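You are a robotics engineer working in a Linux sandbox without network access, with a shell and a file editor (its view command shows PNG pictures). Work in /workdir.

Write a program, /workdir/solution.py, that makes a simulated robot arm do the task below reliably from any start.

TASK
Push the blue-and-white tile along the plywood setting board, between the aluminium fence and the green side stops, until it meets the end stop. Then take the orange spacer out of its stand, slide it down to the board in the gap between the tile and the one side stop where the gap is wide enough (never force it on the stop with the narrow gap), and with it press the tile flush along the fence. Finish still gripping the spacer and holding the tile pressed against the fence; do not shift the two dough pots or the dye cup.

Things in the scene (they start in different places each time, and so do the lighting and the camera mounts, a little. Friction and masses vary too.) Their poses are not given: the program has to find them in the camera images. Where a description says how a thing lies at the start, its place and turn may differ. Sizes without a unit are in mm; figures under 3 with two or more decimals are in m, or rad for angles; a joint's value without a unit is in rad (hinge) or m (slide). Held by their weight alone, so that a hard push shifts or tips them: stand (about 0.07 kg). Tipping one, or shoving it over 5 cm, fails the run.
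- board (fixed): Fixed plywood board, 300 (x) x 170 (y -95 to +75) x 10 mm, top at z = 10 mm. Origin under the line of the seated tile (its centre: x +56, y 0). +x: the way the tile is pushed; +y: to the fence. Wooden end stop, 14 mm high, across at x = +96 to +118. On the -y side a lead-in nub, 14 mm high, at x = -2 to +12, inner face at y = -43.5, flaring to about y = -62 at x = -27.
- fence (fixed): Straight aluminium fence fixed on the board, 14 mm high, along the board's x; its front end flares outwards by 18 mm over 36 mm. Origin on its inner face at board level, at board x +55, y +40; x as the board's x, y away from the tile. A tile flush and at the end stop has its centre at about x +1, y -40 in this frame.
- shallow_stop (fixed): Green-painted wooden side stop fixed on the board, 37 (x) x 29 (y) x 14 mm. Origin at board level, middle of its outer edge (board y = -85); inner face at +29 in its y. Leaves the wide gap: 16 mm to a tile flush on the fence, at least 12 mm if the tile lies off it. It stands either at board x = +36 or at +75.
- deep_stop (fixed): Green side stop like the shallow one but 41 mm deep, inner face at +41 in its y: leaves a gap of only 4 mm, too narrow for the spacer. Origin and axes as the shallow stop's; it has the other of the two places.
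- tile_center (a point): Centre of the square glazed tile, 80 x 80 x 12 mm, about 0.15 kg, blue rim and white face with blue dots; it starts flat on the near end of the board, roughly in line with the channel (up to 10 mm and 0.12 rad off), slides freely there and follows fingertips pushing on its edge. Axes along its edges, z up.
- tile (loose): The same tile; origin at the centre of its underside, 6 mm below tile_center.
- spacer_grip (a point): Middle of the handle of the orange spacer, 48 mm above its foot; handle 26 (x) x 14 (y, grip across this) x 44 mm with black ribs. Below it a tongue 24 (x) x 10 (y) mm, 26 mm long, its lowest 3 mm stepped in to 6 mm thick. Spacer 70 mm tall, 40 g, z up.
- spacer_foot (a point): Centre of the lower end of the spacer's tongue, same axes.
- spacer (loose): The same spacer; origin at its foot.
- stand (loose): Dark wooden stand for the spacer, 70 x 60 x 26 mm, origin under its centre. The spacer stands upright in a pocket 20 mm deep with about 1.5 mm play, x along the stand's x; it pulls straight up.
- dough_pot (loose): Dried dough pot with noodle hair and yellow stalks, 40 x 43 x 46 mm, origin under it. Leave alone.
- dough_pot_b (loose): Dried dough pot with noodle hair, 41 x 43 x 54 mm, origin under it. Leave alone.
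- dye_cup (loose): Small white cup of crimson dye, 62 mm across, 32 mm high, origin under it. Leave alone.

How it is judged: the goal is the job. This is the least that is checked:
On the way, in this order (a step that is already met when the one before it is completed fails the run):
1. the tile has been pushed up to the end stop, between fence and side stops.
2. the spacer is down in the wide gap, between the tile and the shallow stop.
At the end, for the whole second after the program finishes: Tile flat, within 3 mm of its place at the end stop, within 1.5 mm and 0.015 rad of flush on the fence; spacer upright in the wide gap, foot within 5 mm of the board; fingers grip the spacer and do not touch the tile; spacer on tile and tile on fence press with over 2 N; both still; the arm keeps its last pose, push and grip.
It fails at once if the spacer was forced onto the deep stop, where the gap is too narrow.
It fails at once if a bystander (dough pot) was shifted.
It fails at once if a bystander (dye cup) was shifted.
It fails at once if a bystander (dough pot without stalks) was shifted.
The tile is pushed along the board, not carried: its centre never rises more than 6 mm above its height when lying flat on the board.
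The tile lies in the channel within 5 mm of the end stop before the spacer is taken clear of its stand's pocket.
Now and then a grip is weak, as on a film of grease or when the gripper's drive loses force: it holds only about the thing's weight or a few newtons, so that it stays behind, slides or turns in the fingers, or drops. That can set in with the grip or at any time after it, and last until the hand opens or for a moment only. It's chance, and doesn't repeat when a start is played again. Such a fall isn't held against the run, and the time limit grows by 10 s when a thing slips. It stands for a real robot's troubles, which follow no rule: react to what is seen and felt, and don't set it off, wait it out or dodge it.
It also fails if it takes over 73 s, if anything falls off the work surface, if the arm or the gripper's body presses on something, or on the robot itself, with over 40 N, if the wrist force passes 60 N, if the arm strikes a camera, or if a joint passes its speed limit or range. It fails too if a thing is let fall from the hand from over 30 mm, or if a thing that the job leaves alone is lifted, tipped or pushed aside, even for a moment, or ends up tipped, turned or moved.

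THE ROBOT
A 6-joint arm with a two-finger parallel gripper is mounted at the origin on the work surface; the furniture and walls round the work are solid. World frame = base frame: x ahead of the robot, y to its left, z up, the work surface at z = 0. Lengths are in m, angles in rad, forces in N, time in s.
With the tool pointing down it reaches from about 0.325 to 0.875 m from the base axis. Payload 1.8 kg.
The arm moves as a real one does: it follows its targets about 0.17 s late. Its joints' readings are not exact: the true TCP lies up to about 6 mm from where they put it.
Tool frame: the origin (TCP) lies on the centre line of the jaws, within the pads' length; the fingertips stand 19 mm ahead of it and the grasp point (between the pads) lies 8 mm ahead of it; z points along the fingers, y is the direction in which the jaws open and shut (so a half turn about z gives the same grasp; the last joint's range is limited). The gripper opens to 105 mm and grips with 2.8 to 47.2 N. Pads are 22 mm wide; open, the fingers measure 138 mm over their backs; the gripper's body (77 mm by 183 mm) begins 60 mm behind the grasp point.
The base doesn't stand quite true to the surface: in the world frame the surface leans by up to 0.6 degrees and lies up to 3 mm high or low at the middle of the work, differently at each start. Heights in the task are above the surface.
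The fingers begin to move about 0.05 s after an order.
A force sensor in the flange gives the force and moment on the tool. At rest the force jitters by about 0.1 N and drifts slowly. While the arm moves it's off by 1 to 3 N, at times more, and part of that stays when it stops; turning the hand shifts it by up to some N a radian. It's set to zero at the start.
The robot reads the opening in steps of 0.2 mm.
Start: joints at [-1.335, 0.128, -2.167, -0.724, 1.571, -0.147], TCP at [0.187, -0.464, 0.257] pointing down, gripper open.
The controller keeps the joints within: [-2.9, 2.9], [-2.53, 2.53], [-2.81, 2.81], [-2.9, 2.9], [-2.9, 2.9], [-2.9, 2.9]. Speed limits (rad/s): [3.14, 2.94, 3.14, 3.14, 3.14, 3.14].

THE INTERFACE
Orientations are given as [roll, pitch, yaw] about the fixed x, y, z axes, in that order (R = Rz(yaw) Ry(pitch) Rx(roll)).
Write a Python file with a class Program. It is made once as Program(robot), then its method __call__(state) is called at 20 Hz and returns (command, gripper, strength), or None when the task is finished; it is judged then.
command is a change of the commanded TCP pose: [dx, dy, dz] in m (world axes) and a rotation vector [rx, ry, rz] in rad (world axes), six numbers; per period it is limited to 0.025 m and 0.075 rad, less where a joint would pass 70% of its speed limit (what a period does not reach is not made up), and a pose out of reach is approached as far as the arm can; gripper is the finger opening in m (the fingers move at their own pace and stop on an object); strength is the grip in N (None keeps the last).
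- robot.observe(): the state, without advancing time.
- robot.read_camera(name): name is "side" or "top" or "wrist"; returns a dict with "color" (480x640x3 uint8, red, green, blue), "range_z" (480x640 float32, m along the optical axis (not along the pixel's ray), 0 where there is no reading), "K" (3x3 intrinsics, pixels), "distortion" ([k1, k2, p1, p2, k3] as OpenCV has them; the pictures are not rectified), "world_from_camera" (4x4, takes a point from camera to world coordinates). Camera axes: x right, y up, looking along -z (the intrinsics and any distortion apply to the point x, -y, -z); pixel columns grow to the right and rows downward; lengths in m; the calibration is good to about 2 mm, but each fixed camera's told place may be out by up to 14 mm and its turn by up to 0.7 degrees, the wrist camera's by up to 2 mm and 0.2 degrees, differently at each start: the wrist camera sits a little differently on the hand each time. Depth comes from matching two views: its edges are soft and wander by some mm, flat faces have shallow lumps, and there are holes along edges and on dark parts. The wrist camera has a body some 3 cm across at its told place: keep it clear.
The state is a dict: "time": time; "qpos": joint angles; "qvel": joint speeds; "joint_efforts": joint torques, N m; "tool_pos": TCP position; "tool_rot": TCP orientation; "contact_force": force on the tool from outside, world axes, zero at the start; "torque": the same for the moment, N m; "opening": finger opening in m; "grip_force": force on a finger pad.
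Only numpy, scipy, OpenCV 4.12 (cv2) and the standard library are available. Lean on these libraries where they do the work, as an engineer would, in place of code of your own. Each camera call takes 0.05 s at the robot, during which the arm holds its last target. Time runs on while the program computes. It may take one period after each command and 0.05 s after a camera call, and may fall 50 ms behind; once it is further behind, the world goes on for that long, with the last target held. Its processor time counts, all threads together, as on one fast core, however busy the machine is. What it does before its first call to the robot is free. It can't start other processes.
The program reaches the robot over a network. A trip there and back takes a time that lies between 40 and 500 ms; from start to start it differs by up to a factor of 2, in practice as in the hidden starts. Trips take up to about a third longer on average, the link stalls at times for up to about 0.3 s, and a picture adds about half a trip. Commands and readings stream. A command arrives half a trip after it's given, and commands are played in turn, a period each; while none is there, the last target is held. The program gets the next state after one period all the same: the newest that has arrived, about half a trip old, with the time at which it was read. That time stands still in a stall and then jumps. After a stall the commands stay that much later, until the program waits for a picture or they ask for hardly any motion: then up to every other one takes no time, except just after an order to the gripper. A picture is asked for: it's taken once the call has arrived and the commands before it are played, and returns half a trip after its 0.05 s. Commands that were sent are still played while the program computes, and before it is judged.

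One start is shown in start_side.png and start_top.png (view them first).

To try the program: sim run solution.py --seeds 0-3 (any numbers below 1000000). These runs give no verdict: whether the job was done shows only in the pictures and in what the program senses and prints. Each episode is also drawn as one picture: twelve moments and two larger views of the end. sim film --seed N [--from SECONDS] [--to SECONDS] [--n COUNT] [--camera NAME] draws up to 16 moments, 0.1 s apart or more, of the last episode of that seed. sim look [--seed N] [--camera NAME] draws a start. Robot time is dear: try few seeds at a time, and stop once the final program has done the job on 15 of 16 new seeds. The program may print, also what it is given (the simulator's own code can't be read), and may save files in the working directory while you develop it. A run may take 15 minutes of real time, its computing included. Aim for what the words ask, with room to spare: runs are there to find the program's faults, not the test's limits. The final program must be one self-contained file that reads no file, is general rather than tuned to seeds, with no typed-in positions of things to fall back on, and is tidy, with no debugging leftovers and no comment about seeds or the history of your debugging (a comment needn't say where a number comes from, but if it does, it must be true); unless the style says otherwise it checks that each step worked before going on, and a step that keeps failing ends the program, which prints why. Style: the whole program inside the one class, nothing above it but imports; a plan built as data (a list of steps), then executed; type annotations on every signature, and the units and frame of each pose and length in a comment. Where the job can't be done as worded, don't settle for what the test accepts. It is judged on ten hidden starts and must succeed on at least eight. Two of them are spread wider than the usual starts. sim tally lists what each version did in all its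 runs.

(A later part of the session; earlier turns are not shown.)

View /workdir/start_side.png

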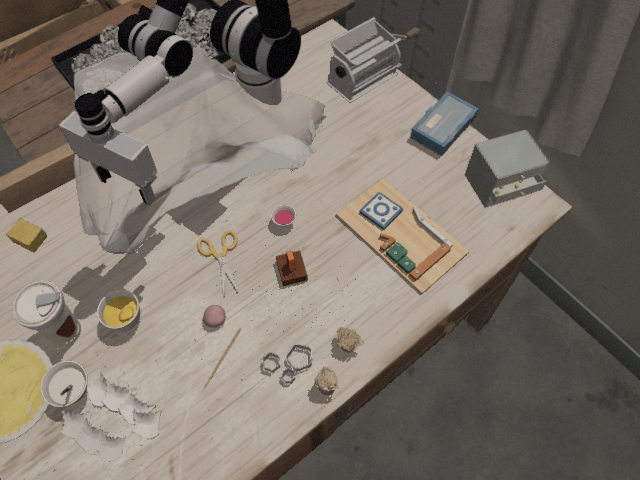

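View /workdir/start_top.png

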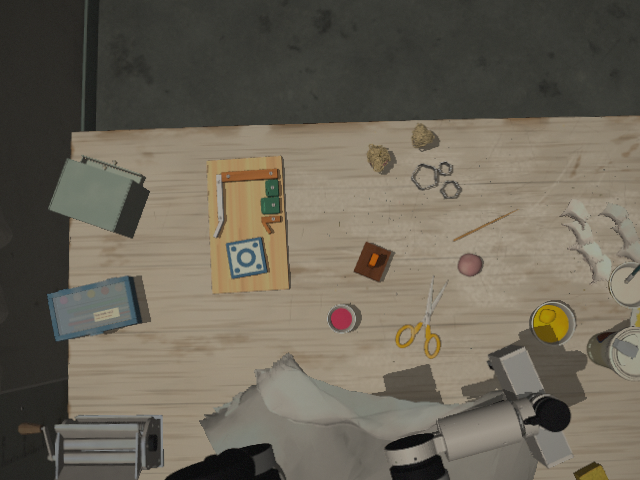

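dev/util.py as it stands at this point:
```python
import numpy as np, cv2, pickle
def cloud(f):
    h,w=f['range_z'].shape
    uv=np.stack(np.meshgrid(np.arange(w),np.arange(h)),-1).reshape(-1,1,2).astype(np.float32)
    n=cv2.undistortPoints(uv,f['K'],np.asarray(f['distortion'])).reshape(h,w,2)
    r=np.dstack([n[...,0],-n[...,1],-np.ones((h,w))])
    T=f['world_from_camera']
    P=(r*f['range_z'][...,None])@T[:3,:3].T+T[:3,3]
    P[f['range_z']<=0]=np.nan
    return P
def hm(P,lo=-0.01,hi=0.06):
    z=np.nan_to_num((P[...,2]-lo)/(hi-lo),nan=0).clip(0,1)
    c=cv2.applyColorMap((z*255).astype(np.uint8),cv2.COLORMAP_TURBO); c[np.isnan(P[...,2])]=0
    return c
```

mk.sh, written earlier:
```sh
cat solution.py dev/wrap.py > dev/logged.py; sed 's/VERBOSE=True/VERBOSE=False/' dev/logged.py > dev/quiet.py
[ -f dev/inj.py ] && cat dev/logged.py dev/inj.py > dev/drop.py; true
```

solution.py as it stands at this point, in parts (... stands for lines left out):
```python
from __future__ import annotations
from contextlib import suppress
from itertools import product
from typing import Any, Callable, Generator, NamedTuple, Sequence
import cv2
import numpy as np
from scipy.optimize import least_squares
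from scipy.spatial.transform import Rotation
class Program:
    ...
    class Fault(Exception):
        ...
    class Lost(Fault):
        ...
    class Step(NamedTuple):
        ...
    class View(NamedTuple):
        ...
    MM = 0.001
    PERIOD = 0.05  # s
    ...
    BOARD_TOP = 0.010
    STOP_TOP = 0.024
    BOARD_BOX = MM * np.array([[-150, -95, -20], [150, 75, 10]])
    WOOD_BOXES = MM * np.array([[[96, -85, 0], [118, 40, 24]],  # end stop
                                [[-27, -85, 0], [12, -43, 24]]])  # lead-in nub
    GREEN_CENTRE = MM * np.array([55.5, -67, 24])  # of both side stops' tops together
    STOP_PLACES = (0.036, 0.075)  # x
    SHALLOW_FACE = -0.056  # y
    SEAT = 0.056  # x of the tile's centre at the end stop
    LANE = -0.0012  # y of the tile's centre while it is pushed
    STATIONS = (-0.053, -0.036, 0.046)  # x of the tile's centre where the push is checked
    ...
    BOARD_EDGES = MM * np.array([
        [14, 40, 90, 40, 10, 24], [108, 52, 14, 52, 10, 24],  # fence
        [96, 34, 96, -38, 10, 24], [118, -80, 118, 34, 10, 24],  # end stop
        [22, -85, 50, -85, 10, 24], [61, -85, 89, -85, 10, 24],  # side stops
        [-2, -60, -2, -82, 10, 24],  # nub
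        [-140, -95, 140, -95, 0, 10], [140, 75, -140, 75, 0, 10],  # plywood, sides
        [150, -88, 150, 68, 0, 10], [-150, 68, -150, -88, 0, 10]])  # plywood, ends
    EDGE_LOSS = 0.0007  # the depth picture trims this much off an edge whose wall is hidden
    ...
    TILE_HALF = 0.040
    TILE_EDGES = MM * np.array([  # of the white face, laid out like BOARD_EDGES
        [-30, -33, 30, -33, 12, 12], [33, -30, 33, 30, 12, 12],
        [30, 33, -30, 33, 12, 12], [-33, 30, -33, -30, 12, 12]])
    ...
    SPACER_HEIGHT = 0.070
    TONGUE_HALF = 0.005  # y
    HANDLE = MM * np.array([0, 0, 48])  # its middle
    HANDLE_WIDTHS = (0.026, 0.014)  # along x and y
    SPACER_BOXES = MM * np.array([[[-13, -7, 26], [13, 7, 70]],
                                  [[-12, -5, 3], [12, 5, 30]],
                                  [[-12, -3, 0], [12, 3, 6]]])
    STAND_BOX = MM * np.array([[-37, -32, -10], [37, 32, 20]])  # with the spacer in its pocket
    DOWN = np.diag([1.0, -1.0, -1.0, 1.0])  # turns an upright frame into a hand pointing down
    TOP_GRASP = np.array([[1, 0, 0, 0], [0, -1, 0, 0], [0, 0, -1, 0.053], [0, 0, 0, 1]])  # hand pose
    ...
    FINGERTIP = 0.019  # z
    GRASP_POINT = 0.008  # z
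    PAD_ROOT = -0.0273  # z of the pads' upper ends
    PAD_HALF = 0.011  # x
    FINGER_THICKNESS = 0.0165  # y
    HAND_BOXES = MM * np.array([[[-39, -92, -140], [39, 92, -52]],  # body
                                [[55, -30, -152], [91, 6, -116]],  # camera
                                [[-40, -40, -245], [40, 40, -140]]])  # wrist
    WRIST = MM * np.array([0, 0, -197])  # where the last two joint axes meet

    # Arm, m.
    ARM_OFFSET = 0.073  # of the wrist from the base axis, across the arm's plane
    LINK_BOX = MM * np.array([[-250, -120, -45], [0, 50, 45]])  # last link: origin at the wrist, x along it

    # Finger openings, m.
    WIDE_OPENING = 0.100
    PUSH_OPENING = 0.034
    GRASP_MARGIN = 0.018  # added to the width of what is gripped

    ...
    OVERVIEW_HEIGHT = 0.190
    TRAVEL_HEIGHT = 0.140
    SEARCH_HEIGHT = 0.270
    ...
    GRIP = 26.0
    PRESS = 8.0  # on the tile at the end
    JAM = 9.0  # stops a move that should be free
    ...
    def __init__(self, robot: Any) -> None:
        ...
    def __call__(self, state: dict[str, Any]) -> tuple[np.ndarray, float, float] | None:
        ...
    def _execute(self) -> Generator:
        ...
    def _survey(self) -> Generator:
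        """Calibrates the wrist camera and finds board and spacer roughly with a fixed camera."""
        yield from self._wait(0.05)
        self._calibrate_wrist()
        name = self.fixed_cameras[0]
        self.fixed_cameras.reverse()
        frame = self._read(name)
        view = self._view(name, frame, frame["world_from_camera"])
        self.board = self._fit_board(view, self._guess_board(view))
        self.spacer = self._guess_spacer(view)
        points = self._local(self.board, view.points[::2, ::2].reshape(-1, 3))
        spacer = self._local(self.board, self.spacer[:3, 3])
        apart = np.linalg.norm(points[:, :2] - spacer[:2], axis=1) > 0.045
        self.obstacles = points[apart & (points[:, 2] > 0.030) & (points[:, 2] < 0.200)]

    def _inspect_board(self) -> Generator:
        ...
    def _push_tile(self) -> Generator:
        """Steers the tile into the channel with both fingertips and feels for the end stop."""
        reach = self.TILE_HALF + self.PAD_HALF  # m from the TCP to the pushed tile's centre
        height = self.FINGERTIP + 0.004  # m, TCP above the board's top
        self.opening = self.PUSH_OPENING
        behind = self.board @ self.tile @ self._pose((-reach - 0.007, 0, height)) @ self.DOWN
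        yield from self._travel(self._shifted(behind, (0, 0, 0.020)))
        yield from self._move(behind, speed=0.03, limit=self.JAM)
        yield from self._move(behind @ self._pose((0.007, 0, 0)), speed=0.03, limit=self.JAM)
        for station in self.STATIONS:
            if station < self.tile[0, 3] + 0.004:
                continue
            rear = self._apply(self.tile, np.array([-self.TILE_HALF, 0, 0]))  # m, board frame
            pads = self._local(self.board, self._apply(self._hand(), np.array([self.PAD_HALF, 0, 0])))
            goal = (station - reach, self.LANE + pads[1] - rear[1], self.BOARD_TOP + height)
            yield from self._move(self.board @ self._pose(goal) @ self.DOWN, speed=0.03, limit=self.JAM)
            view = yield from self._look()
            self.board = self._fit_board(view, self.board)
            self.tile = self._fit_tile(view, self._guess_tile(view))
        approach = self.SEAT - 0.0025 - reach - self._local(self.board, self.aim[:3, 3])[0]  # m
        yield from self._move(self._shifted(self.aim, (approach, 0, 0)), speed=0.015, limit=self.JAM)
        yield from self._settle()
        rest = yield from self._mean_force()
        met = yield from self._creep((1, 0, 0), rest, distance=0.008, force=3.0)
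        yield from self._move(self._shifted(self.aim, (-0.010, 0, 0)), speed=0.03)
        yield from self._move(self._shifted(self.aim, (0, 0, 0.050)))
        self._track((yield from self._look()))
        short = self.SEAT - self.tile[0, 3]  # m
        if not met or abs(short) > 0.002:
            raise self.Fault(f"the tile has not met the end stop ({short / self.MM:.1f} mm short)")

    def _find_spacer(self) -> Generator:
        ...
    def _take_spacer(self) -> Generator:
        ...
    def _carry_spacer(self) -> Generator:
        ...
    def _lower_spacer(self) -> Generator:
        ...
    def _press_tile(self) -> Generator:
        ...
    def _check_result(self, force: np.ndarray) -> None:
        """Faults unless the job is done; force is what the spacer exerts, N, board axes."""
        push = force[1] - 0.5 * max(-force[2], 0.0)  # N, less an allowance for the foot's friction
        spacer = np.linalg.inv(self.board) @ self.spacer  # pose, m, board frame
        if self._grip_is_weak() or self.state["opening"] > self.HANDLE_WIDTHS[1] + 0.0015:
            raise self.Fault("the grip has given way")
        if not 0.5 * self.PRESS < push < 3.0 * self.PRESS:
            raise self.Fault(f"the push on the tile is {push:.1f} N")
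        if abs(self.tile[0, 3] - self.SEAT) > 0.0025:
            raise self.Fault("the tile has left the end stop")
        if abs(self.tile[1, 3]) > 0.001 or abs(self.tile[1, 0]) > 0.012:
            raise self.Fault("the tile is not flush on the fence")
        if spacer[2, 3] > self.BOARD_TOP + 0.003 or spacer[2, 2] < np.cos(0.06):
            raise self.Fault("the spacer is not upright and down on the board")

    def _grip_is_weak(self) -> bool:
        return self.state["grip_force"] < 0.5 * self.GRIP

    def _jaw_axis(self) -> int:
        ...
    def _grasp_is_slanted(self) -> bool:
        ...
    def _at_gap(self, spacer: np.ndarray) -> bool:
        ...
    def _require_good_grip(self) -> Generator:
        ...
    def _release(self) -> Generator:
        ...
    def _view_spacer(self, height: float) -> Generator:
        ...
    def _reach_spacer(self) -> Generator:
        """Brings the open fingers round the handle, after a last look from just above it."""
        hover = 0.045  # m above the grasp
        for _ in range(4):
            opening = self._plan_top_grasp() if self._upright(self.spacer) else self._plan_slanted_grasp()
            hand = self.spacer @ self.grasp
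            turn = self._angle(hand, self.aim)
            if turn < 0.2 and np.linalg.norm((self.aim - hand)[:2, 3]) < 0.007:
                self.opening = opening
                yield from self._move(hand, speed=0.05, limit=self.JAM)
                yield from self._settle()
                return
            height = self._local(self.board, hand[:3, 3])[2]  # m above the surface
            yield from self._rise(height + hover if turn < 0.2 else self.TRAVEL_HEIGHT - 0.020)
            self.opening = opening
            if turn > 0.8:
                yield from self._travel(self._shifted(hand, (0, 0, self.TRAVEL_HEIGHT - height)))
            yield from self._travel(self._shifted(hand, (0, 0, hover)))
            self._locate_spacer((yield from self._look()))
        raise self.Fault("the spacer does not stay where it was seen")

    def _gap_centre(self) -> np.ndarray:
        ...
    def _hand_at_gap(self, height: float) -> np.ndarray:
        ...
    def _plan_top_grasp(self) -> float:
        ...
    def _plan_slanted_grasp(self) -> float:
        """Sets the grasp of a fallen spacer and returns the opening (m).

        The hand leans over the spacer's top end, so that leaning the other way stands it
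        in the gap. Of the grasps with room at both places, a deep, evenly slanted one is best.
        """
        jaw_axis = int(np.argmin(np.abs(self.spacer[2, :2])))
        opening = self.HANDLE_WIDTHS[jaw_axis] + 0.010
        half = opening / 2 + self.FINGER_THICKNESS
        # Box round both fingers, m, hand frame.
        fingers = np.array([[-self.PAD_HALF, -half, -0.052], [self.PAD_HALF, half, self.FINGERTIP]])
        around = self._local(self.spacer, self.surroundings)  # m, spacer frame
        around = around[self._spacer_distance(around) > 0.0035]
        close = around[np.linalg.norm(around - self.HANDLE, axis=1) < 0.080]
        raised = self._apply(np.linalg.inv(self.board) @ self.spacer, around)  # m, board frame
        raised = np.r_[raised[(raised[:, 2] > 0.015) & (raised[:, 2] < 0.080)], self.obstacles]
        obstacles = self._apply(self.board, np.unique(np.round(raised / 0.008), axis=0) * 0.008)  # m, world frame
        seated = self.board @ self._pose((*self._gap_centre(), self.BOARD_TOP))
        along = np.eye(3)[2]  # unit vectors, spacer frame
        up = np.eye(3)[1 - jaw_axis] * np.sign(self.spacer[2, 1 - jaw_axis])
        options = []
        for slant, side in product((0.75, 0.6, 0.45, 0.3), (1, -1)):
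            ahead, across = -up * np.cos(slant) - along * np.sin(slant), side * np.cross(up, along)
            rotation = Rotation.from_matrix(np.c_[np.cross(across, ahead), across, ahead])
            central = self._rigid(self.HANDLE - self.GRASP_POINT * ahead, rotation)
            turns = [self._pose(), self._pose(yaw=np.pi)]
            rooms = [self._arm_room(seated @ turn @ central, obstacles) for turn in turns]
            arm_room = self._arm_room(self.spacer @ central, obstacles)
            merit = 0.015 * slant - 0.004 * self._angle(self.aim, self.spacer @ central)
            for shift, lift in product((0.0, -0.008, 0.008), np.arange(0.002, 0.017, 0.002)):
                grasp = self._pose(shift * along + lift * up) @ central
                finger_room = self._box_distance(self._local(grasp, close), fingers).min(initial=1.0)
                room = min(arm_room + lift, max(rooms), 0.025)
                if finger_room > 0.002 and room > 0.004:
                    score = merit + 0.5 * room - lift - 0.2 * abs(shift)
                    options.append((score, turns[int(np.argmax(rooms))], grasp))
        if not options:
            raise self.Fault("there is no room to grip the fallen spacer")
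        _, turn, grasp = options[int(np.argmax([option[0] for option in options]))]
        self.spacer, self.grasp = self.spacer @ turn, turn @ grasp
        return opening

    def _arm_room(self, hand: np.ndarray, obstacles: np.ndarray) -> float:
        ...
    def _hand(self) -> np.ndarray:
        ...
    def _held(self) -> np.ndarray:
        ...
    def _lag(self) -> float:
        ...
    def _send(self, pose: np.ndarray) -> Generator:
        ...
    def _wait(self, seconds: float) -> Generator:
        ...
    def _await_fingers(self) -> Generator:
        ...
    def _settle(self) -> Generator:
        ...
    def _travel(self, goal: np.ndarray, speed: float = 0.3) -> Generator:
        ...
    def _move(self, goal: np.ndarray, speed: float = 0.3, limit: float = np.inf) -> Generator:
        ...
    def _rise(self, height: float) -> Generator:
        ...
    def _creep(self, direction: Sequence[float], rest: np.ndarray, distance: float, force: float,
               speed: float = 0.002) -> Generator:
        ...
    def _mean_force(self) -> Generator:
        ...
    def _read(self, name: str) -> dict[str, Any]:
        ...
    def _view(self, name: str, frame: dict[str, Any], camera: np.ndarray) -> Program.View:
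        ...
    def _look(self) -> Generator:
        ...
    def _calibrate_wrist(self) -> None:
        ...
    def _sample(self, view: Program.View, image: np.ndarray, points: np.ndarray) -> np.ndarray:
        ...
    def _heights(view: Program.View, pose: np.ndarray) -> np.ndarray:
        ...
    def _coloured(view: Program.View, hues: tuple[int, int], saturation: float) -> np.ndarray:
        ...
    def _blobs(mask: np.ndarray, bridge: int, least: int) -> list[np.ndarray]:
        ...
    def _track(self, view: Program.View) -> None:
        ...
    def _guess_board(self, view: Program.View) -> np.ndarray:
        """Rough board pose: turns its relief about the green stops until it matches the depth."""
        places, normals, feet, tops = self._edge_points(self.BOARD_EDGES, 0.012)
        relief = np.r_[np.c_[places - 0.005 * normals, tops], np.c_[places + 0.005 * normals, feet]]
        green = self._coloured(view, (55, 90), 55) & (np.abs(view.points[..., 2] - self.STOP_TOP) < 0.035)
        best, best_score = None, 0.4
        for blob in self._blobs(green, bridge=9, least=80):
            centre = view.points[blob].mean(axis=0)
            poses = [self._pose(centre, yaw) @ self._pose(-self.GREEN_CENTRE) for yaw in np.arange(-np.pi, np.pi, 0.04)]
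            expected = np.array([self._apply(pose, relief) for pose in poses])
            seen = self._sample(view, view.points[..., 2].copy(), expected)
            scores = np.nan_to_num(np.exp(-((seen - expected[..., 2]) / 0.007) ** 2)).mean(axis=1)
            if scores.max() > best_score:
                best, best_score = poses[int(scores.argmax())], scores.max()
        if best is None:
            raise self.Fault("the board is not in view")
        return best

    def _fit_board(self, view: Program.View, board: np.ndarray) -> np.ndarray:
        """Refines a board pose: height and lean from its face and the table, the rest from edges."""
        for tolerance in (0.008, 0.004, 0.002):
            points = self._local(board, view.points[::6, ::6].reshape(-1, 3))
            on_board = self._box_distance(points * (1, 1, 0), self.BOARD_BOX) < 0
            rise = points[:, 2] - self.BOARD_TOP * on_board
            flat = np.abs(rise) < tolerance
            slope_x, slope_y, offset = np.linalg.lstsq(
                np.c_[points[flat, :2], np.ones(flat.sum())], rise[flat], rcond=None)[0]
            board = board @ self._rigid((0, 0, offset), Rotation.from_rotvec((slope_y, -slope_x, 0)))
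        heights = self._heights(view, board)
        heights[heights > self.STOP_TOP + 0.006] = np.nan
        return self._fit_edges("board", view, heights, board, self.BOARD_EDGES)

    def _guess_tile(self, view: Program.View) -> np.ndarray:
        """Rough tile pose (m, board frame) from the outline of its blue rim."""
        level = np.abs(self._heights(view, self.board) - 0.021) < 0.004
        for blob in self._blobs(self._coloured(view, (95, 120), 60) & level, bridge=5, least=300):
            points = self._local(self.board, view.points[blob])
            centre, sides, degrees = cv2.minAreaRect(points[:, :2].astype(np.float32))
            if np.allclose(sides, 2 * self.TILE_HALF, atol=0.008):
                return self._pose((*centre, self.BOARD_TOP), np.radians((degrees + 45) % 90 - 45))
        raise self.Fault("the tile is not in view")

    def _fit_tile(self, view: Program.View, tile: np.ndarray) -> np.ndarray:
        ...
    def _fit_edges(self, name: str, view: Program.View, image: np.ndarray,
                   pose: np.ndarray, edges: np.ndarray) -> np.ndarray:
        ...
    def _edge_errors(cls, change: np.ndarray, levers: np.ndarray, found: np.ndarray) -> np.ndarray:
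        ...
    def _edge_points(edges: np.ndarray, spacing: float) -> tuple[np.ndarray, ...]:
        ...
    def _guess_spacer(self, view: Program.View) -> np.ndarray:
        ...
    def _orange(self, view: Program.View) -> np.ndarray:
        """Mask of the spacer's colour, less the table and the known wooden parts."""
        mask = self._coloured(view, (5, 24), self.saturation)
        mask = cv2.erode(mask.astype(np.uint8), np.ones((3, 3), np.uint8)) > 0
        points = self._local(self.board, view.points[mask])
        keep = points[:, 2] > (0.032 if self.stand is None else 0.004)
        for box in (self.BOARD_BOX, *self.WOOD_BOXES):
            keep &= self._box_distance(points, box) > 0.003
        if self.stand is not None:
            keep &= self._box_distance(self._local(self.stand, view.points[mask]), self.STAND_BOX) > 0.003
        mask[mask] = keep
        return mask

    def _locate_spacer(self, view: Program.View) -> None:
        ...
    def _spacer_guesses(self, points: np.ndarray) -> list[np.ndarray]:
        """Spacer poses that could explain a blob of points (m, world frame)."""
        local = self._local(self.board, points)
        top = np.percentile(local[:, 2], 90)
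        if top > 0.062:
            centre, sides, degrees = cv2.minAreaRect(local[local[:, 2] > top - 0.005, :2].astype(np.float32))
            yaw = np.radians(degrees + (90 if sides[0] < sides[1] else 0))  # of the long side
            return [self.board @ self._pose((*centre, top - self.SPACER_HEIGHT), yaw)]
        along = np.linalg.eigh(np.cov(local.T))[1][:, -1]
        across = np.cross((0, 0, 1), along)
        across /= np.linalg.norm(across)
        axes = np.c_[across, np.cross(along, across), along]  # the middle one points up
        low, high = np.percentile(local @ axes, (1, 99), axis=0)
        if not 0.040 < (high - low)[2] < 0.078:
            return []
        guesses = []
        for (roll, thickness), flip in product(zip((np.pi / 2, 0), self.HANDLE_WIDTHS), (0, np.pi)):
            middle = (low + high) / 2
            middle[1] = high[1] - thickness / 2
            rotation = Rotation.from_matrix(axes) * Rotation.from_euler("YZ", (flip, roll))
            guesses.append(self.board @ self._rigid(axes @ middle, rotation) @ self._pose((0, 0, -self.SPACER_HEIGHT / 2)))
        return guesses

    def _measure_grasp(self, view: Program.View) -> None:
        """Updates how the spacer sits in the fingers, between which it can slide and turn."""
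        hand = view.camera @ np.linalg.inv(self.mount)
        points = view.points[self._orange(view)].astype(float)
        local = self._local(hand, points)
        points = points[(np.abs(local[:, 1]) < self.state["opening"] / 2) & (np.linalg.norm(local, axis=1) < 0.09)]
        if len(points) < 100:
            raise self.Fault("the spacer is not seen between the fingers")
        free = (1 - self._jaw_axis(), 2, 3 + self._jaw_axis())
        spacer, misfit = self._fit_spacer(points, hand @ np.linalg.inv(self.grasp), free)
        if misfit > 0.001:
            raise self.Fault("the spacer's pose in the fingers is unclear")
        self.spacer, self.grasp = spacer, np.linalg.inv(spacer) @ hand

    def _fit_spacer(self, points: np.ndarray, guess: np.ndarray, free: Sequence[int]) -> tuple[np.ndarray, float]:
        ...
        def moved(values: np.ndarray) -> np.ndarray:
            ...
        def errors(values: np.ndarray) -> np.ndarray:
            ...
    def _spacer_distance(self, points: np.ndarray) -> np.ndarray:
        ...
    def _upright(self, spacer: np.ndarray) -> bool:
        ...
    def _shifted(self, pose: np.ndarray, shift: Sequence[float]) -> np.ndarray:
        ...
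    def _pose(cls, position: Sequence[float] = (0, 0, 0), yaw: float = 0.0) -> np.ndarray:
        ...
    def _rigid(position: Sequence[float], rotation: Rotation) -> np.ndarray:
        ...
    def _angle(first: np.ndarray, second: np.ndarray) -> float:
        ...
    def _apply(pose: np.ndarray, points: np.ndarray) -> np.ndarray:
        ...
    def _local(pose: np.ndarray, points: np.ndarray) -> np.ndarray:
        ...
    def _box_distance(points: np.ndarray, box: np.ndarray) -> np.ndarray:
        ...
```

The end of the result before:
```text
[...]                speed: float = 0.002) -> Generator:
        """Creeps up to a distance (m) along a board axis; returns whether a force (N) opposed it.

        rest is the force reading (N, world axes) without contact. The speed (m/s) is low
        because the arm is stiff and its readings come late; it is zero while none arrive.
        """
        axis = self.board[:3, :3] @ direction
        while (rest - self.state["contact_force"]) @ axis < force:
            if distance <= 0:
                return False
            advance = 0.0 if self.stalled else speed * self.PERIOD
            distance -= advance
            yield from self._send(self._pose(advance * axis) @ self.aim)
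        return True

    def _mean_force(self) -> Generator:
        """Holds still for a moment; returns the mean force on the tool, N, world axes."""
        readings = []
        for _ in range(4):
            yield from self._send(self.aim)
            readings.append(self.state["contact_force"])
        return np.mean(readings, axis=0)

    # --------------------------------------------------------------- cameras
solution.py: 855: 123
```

```bash
cd /workdir; cat > dev/t6.py <<'E'
import sys,glob,time,collections;sys.path[:0]=['dev','.']
from util import *
from solution import *
np.set_printoptions(suppress=True,linewidth=200,precision=1)
def mk(f,col=None):
    p=Program(None);p.__dict__.update(f.get('ctx',{}));p.state=f.get('state');g=dict(f)
    if col: g['color']=np.clip(col(f['color'].astype(float)),0,255).astype(np.uint8)
    T=f['world_from_camera']
    if f['name']=='wrist':T=T@np.linalg.inv(p.told_mount)@p.mount
    return p,p._view(f['name'],g,T)
cols={'none':None,'dim':lambda c:c*.5,'bright':lambda c:c*1.35,'haze':lambda c:c*.8+20,'warm':lambda c:c*[1.12,1,.86],'cold':lambda c:c*[.88,1,1.14]}
bad=collections.Counter();n=0
for fn in sorted(glob.glob('data/p0*')):
    d=pickle.load(open(fn,'rb'))
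    for c in('top','side'):
        p,v=mk(dict(d[c],name=c))
        try: p.board=p._fit_board(v,p._guess_board(v));print(c,p.board[:3,3]*1e3,p._guess_spacer(v)[:3,3]*1e3)
        except Program.Fault as e: print(c,e)
for fn in sorted(glob.glob('data/r_*')):
    pics,log=pickle.load(open(fn,'rb'));n+=1
    first=[f for f in pics if f['step']=='find spacer' and f['ctx']['stand'] is None]
    for cn,col in cols.items():
        try:
            w='top';p,v=mk(pics[1],col);p.board=p._fit_board(v,p._guess_board(v));p._guess_spacer(v)
            w='over';p,v=mk(pics[2],col);p.board=p._fit_board(v,p._guess_board(v));p._fit_tile(v,p._guess_tile(v))
            sat=None
            if first: w='find';p,v=mk(first[0],col);p._locate_spacer(v);sat=p.saturation
            w='end';p,v=mk(pics[-1],col);p._track(v)
            if sat: p.saturation=sat;p._measure_grasp(v)
        except Program.Fault as e: bad[cn,w,str(e)]+=1
    out=''
    if first:
        p,v=mk(first[0]);L=p._local(p.board,v.points.reshape(-1,3));c=p._local(p.board,p.spacer[:3,3])
        k=(abs(L[:,2]-.026)<.0015)&(np.linalg.norm(L[:,:2]-c[:2],axis=1)<.06);r=cv2.minAreaRect(L[k,:2].astype(np.float32))
        g=p._spacer_guesses(v.points[p._blobs(p._orange(v),11,250)[0]].astype(float))[0];p._locate_spacer(v)
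        def e(T):
            l=np.linalg.inv(p.board)@T;return np.r_[(p._apply(l,np.array([0,0,.07]))[:2]-r[0])*1e3,(np.degrees(np.arctan2(l[1,0],l[0,0]))-r[2]+45)%90-45]
        out=f'guess {e(g)} fit {e(p.spacer)}'
    p,v=mk(pics[-1]);G=p.grasp;res=''
    for dz,a in((.015,0),(-.015,0),(.03,0),(-.03,0),(0,.4),(0,-.4),(0,.8),(0,-.8),(-.02,.5)):
        p.grasp=G@p._rigid((0,0,-dz),Rotation.from_rotvec((0,a,0)))
        try: p._measure_grasp(v);res+='.' if np.abs(p.grasp-G)[:3,3].max()<.001 and p._angle(G,p.grasp)<.03 else 'W'
        except Program.Fault: res+='F'
    print(fn,res,out)
print(n,bad)
E
OMP_NUM_THREADS=1 python3 dev/t6.py
```

```text
top [499.  -36.2 -10.4] [ 414.9 -199.4   -3.5]
side [500.5 -42.7  -0. ] [ 416.8 -208.1    6.3]
top [549.8   7.9   7.8] [ 482.1 -305.9   15.8]
side [563.5  25.    2.6] [ 497.5 -288.7    8.1]
data/r_28971.pkl ......... guess [ 0.1 -0.1  1.3] fit [-0.2  0.1  1.4]
data/r_3825.pkl ......... guess [ 1.2 -0.8  1.5] fit [ 0.8 -0.6 -1.8]
data/r_44925.pkl ......... guess [ 0.8 -0.3 -3.1] fit [ 0.3 -0.6 -1.2]
data/r_5517.pkl ......... guess [ 0.5 -0.1 -0.2] fit [ 0.2 -0.4  4. ]
data/r_57415.pkl .F.F...F. guess [0.1 0.4 0.9] fit [-0.3  0.3  1.6]
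data/r_61190.pkl ......... guess [ 0.2 -0.2  0.1] fit [ 0.1 -1.   2.1]
data/r_62028.pkl ......... guess [ 0.4 -0.6 -0.6] fit [ 0.5 -1.2 -0.3]
data/r_71296.pkl ......... guess [ 0.2 -0.7 -2. ] fit [-0.2 -0.5 -3.9]
data/r_79350.pkl .F....... guess [0.5 0.1 0.3] fit [0.2 0.4 0.7]
data/r_80001.pkl ...F....F guess [0.3 0.2 1.4] fit [-0.   0.4  0.1]
data/r_91560.pkl ......... guess [ 0.  -0.5 -1.5] fit [ 0.2 -0.1 -0.9]
data/r_91583.pkl .F.F..... guess [ 0.4  0.1 -0.5] fit [-0.2 -0.4 -2.4]
data/r_98036.pkl ......... guess [ 0.3 -0.5  2. ] fit [-0.2 -0.8  0.7]
13 Counter({('warm', 'top', 'the board is not in view'): 1, ('warm', 'over', 'the board is not in view'): 1})
```

```bash
cd /workdir; python3 - <<'E'
exec(open('dev/ed.py').read())
rep("(55, 90), 55)","(45, 92), 55)")
rep("""        spacer, misfit = self._fit_spacer(points, hand @ np.linalg.inv(self.grasp), free)
        if misfit > 0.001:
            raise self.Fault("the spacer's pose in the fingers is unclear")
        self.spacer, self.grasp = spacer, np.linalg.inv(spacer) @ hand
""","""        for slide in (0.0, -0.015, 0.015, -0.030):  # first guess, m along the spacer's z
            guess = hand @ np.linalg.inv(self.grasp) @ self._pose((0, 0, slide))
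            spacer, misfit = self._fit_spacer(points, guess, free)
            if misfit < 0.001:
                self.spacer, self.grasp = spacer, np.linalg.inv(spacer) @ hand
                return
        raise self.Fault("the spacer's pose in the fingers is unclear")
""")
rep("room = min(arm_room + lift, max(rooms), 0.025)","room = min(arm_room + lift, max(rooms) + shift, 0.025)")
rep("""            if turn < 0.2 and np.linalg.norm((self.aim - hand)[:2, 3]) < 0.007:
""","""            offset = (self.aim - hand)[:3, 3]  # m, world axes
            if turn < 0.2 and np.linalg.norm(offset[:2]) < 0.007 and offset[2] < hover + 0.015:
""")
rep("""        yield from self._travel(self._shifted(behind, (0, 0, 0.020)))
        yield from self._move(behind, speed=0.03, limit=self.JAM)
        yield from self._move(behind @ self._pose((0.007, 0, 0)), speed=0.03, limit=self.JAM)
""","""        # Close to the base the hand leans outwards, which keeps the wrist within reach.
        lean = np.clip((np.linalg.norm(behind[:2, 3]) - self.NEAREST_WRIST) / self.WRIST[2], 0.0, 0.17)
        behind = behind @ self._rigid((0, 0, 0), Rotation.from_rotvec((0, -lean, 0)))
        yield from self._travel(self._shifted(behind, (0, 0, 0.020)))
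        if np.linalg.norm((self._hand() - behind)[:2, 3]) > 0.004:
            raise self.Fault("the fingers cannot get behind the tile")
        yield from self._move(behind, speed=0.03, limit=self.JAM)
        yield from self._move(self._shifted(behind, (0.007, 0, 0)), speed=0.03, limit=self.JAM)
""")
rep("    LINK_BOX =","    NEAREST_WRIST = 0.352  # to the base axis, with the fingertips at the board\n    LINK_BOX =")
rep("""            guesses.append(self.board @ self._rigid(axes @ middle, rotation) @ self._pose((0, 0, -self.SPACER_HEIGHT / 2)))
""","""            foot = axes @ middle - rotation.apply((0, 0, self.SPACER_HEIGHT / 2))  # m, board frame
            guesses.append(self.board @ self._rigid(foot, rotation))
""")
rep("""            raise self.Fault("the spacer is not upright and down on the board")
""","""            raise self.Fault("the spacer is not upright and down on the board")
        print(f"The tile is {(self.SEAT - self.tile[0, 3]) / self.MM:.1f} mm from the end stop, "
              f"{-self.tile[1, 3] / self.MM:.1f} mm and {self.tile[1, 0]:.3f} rad off the fence, "
              f"and pressed with {push:.1f} N.")
""")
rep("""        behind = self.board @ self.tile @""","""        # Hand pose just behind the tile, m, world frame.
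        behind = self.board @ self.tile @""")
rep("""            rear = self._apply(self.tile, np.array([-self.TILE_HALF, 0, 0]))  # m, board frame
""","""            # Middle of the tile's rear edge, of the pads' front, and the TCP's goal; m, board frame.
            rear = self._apply(self.tile, np.array([-self.TILE_HALF, 0, 0]))
""")
rep("            hand = self.spacer @ self.grasp\n","            hand = self.spacer @ self.grasp  # pose, m, world frame\n")
rep("        seated = self.board @ self._pose((*self._gap_centre(), self.BOARD_TOP))\n","        seated = self.board @ self._pose((*self._gap_centre(), self.BOARD_TOP))  # spacer pose, m, world frame\n")
rep("central = self._rigid(self.HANDLE - self.GRASP_POINT * ahead, rotation)\n","central = self._rigid(self.HANDLE - self.GRASP_POINT * ahead, rotation)  # hand pose, m, spacer frame\n")
rep("        hand = view.camera @ np.linalg.inv(self.mount)\n","        hand = view.camera @ np.linalg.inv(self.mount)  # pose, m, world frame\n")
rep("        local = self._local(hand, points)\n","        local = self._local(hand, points)  # m, hand frame\n")
rep("        local = self._local(self.board, points)\n","        local = self._local(self.board, points)  # m, board frame\n")
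rep("view.points[::2, ::2].reshape(-1, 3))\n","view.points[::2, ::2].reshape(-1, 3))  # m, board frame\n")
rep("view.points[::6, ::6].reshape(-1, 3))\n","view.points[::6, ::6].reshape(-1, 3))  # m, board frame\n")
rep("self._local(self.board, view.points[blob])\n","self._local(self.board, view.points[blob])  # m, board frame\n")
rep("self._local(self.board, view.points[mask])\n","self._local(self.board, view.points[mask])  # m, board frame\n")
save()
E
OMP_NUM_THREADS=1 python3 dev/t6.py | cut -c1-30; awk 'length>120{print FNR": "length}' solution.py
sh dev/mk.sh; sed 's/NEAREST_WRIST = 0.352/NEAREST_WRIST = 0.500/' dev/logged.py > dev/lean.py; sim run dev/lean.py --seeds 14; sim run solution.py --seeds 100-103
```

```text
top [499.  -36.2 -10.4] [ 414.
side [500.5 -42.7  -0. ] [ 416
top [549.8   8.    7.8] [ 482.
side [563.5  25.    2.6] [ 497
data/r_28971.pkl ......... gue
data/r_3825.pkl ......... gues
data/r_44925.pkl ......... gue
data/r_5517.pkl ......... gues
data/r_57415.pkl ......... gue
data/r_61190.pkl ......... gue
data/r_62028.pkl ......... gue
data/r_71296.pkl ......... gue
data/r_79350.pkl ......... gue
data/r_80001.pkl ......... gue
data/r_91560.pkl ......... gue
data/r_91583.pkl ......... gue
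data/r_98036.pkl ......... gue
13 Counter({('warm', 'over', '
seed 14: ran (38.42 s, 0.29 s of it while the program computed)
  peaks (forces smoothed over 0.04 s; joint_speed as a share of its limit): {'wrist_N': 10.55, 'joint_speed': 0.34}
  printed:
    0.4 ok survey tile [0.0, 0.0, 0.0] spacer [-2.8, -237.9, 6.0, -0.0, 0.0, -0.0] gap 0.0
      3.4 tile [-78.8, 9.2, -9.2] board [529.8, 44.1, -2.9, 0.0, 0.2, 184.0]
    3.4 ok inspect board tile [-78.8, 9.2, -9.2] spacer [-1.5, -225.6, 13.6, -5.8, -2.5, 10.2] gap 0.036
      7.7 tile [-50.4, 3.1, 3.5] board [529.3, 43.4, -2.4, 0.2, -0.2, 182.3]
      8.9 tile [-35.9, -0.3, -3.6] board [529.3, 43.4, -2.5, 0.2, -0.1, 184.0]
      12.2 tile [46.5, -1.2, 0.2] board [529.3, 43.4, -2.7, -0.5, -0.5, 184.5]
      16.4 tile [55.0, -1.1, 0.6] board [530.2, 43.7, -2.8, -0.0, 0.2, 183.6]
    16.4 ok push tile tile [55.0, -1.1, 0.6] spacer [-1.7, -225.2, 13.4, -5.7, -2.4, 10.6] gap 0.036
      18.7 located [0.5, -239.7, 6.4, -37.5, 3.9, 288.3] 153
    18.7 ok find spacer tile [55.0, -1.1, 0.6] spacer [0.5, -239.7, 6.4, -37.5, 3.9, 288.3] gap 0.036
      20.1 located [1.9, -240.9, 6.5, -64.5, -10.4, 299.0] 150
      23.1 grasp [-0.2, -0.0, -0.2, 0.0, 0.6, 0.0] in board [-0.3, -237.3, 15.5, -0.2, 1.4, 298.2] open 13.9 grip 26.0
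    23.1 ok take spacer tile [55.0, -1.1, 0.6] spacer [-0.3, -237.3, 15.5, -0.2, 1.4, 298.2] gap 0.036
    25.2 ok carry spacer tile [55.0, -1.1, 0.6] spacer [-0.3, -237.3, 15.5, -0.2, 1.4, 298.2] gap 0.036
      25.5 tile [55.5, -0.8, 1.8] board [529.9, 43.5, -2.7, 0.2, 0.3, 183.8]
      25.5 grasp [-0.3, -0.0, -0.3, 0.0, 3.5, 0.0] in board [36.0, -48.9, 60.5, -0.8, 4.5, -0.6] open 13.9 grip 26.0
      27.1 tile [55.5, -0.7, -0.2] board [529.8, 43.2, -2.7, 0.4, 0.1, 185.1]
      27.1 grasp [-0.3, -0.0, -0.2, 0.0, 2.0, 0.0] in board [36.5, -47.4, 24.1, -0.7, -1.6, -0.5] open 13.9 grip 26.0
      31.6 grasp [-0.3, -0.0, -0.3, 0.0, 1.3, 0.0] in board [36.3, -48.3, 9.8, 0.1, -2.3, -1.7] open 13.9 grip 26.0
    31.6 ok lower spacer tile [55.5, -0.7, -0.2] spacer [36.3, -48.3, 9.8, 0.1, -2.3, -1.7] gap 0.036
      35.3 tile [55.3, 0.2, -1.3] board [530.0, 43.2, -2.7, 0.3, 0.2, 185.4]
      35.3 grasp [-0.2, -0.0, -0.3, 0.0, 2.2, 0.0] in board [36.2, -44.8, 9.8, -2.4, -1.6, -3.5] open 13.9 grip 26.1
      push [-1.2 10.  -1.5] grip 26.1
    The tile is 0.7 mm from the end stop, -0.2 mm and -0.001 rad off the fence, and pressed with 9.3 N.
    35.5 ok press tile tile [55.3, 0.2, -1.3] spacer [36.2, -44.8, 9.8, -2.4, -1.6, -3.5] gap 0.036
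    Done: the spacer holds the tile against the fence.
    hold: motion [0.04 0.04 0.04] force [-1.3  9.8 -1.7 26.1] [-0.7 10.3 -1.1 26.1]
    id 45756
seed 14 drawn, picture: /workdir/pics/film_21_14.png
1 run
seed 100: ran (38.29 s, 0.15 s of it while the program computed)
  peaks (forces smoothed over 0.04 s; joint_speed as a share of its limit): {'wrist_N': 9.58, 'joint_speed': 0.38}
  printed:
    The tile is 0.3 mm from the end stop, -0.1 mm and 0.003 rad off the fence, and pressed with 9.0 N.
    Done: the spacer holds the tile against the fence.
seed 101: ran (38.87 s, 0.13 s of it while the program computed)
  peaks (forces smoothed over 0.04 s; joint_speed as a share of its limit): {'wrist_N': 10.31, 'joint_speed': 0.46}
  printed:
    The tile is 0.3 mm from the end stop, -0.2 mm and 0.003 rad off the fence, and pressed with 7.0 N.
    Done: the spacer holds the tile against the fence.
seed 102: ran (37.93 s, 0.19 s of it while the program computed)
  peaks (forces smoothed over 0.04 s; joint_speed as a share of its limit): {'wrist_N': 10.53, 'joint_speed': 0.46}
  printed:
    The tile is 0.8 mm from the end stop, -0.2 mm and -0.002 rad off the fence, and pressed with 9.7 N.
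    Done: the spacer holds the tile against the fence.
seed 103: ran (36.3 s, 0.19 s of it while the program computed)
  peaks (forces smoothed over 0.04 s; joint_speed as a share of its limit): {'wrist_N': 8.97, 'joint_speed': 0.43}
  printed:
    The tile is 0.6 mm from the end stop, -0.2 mm and 0.000 rad off the fence, and pressed with 9.0 N.
    Done: the spacer holds the tile against the fence.
seed 100 drawn, picture: /workdir/pics/film_25_100.png
seed 101 drawn, picture: /workdir/pics/film_25_101.png
seed 102 drawn, picture: /workdir/pics/film_25_102.png
seed 103 drawn, picture: /workdir/pics/film_25_103.png
4 run
```

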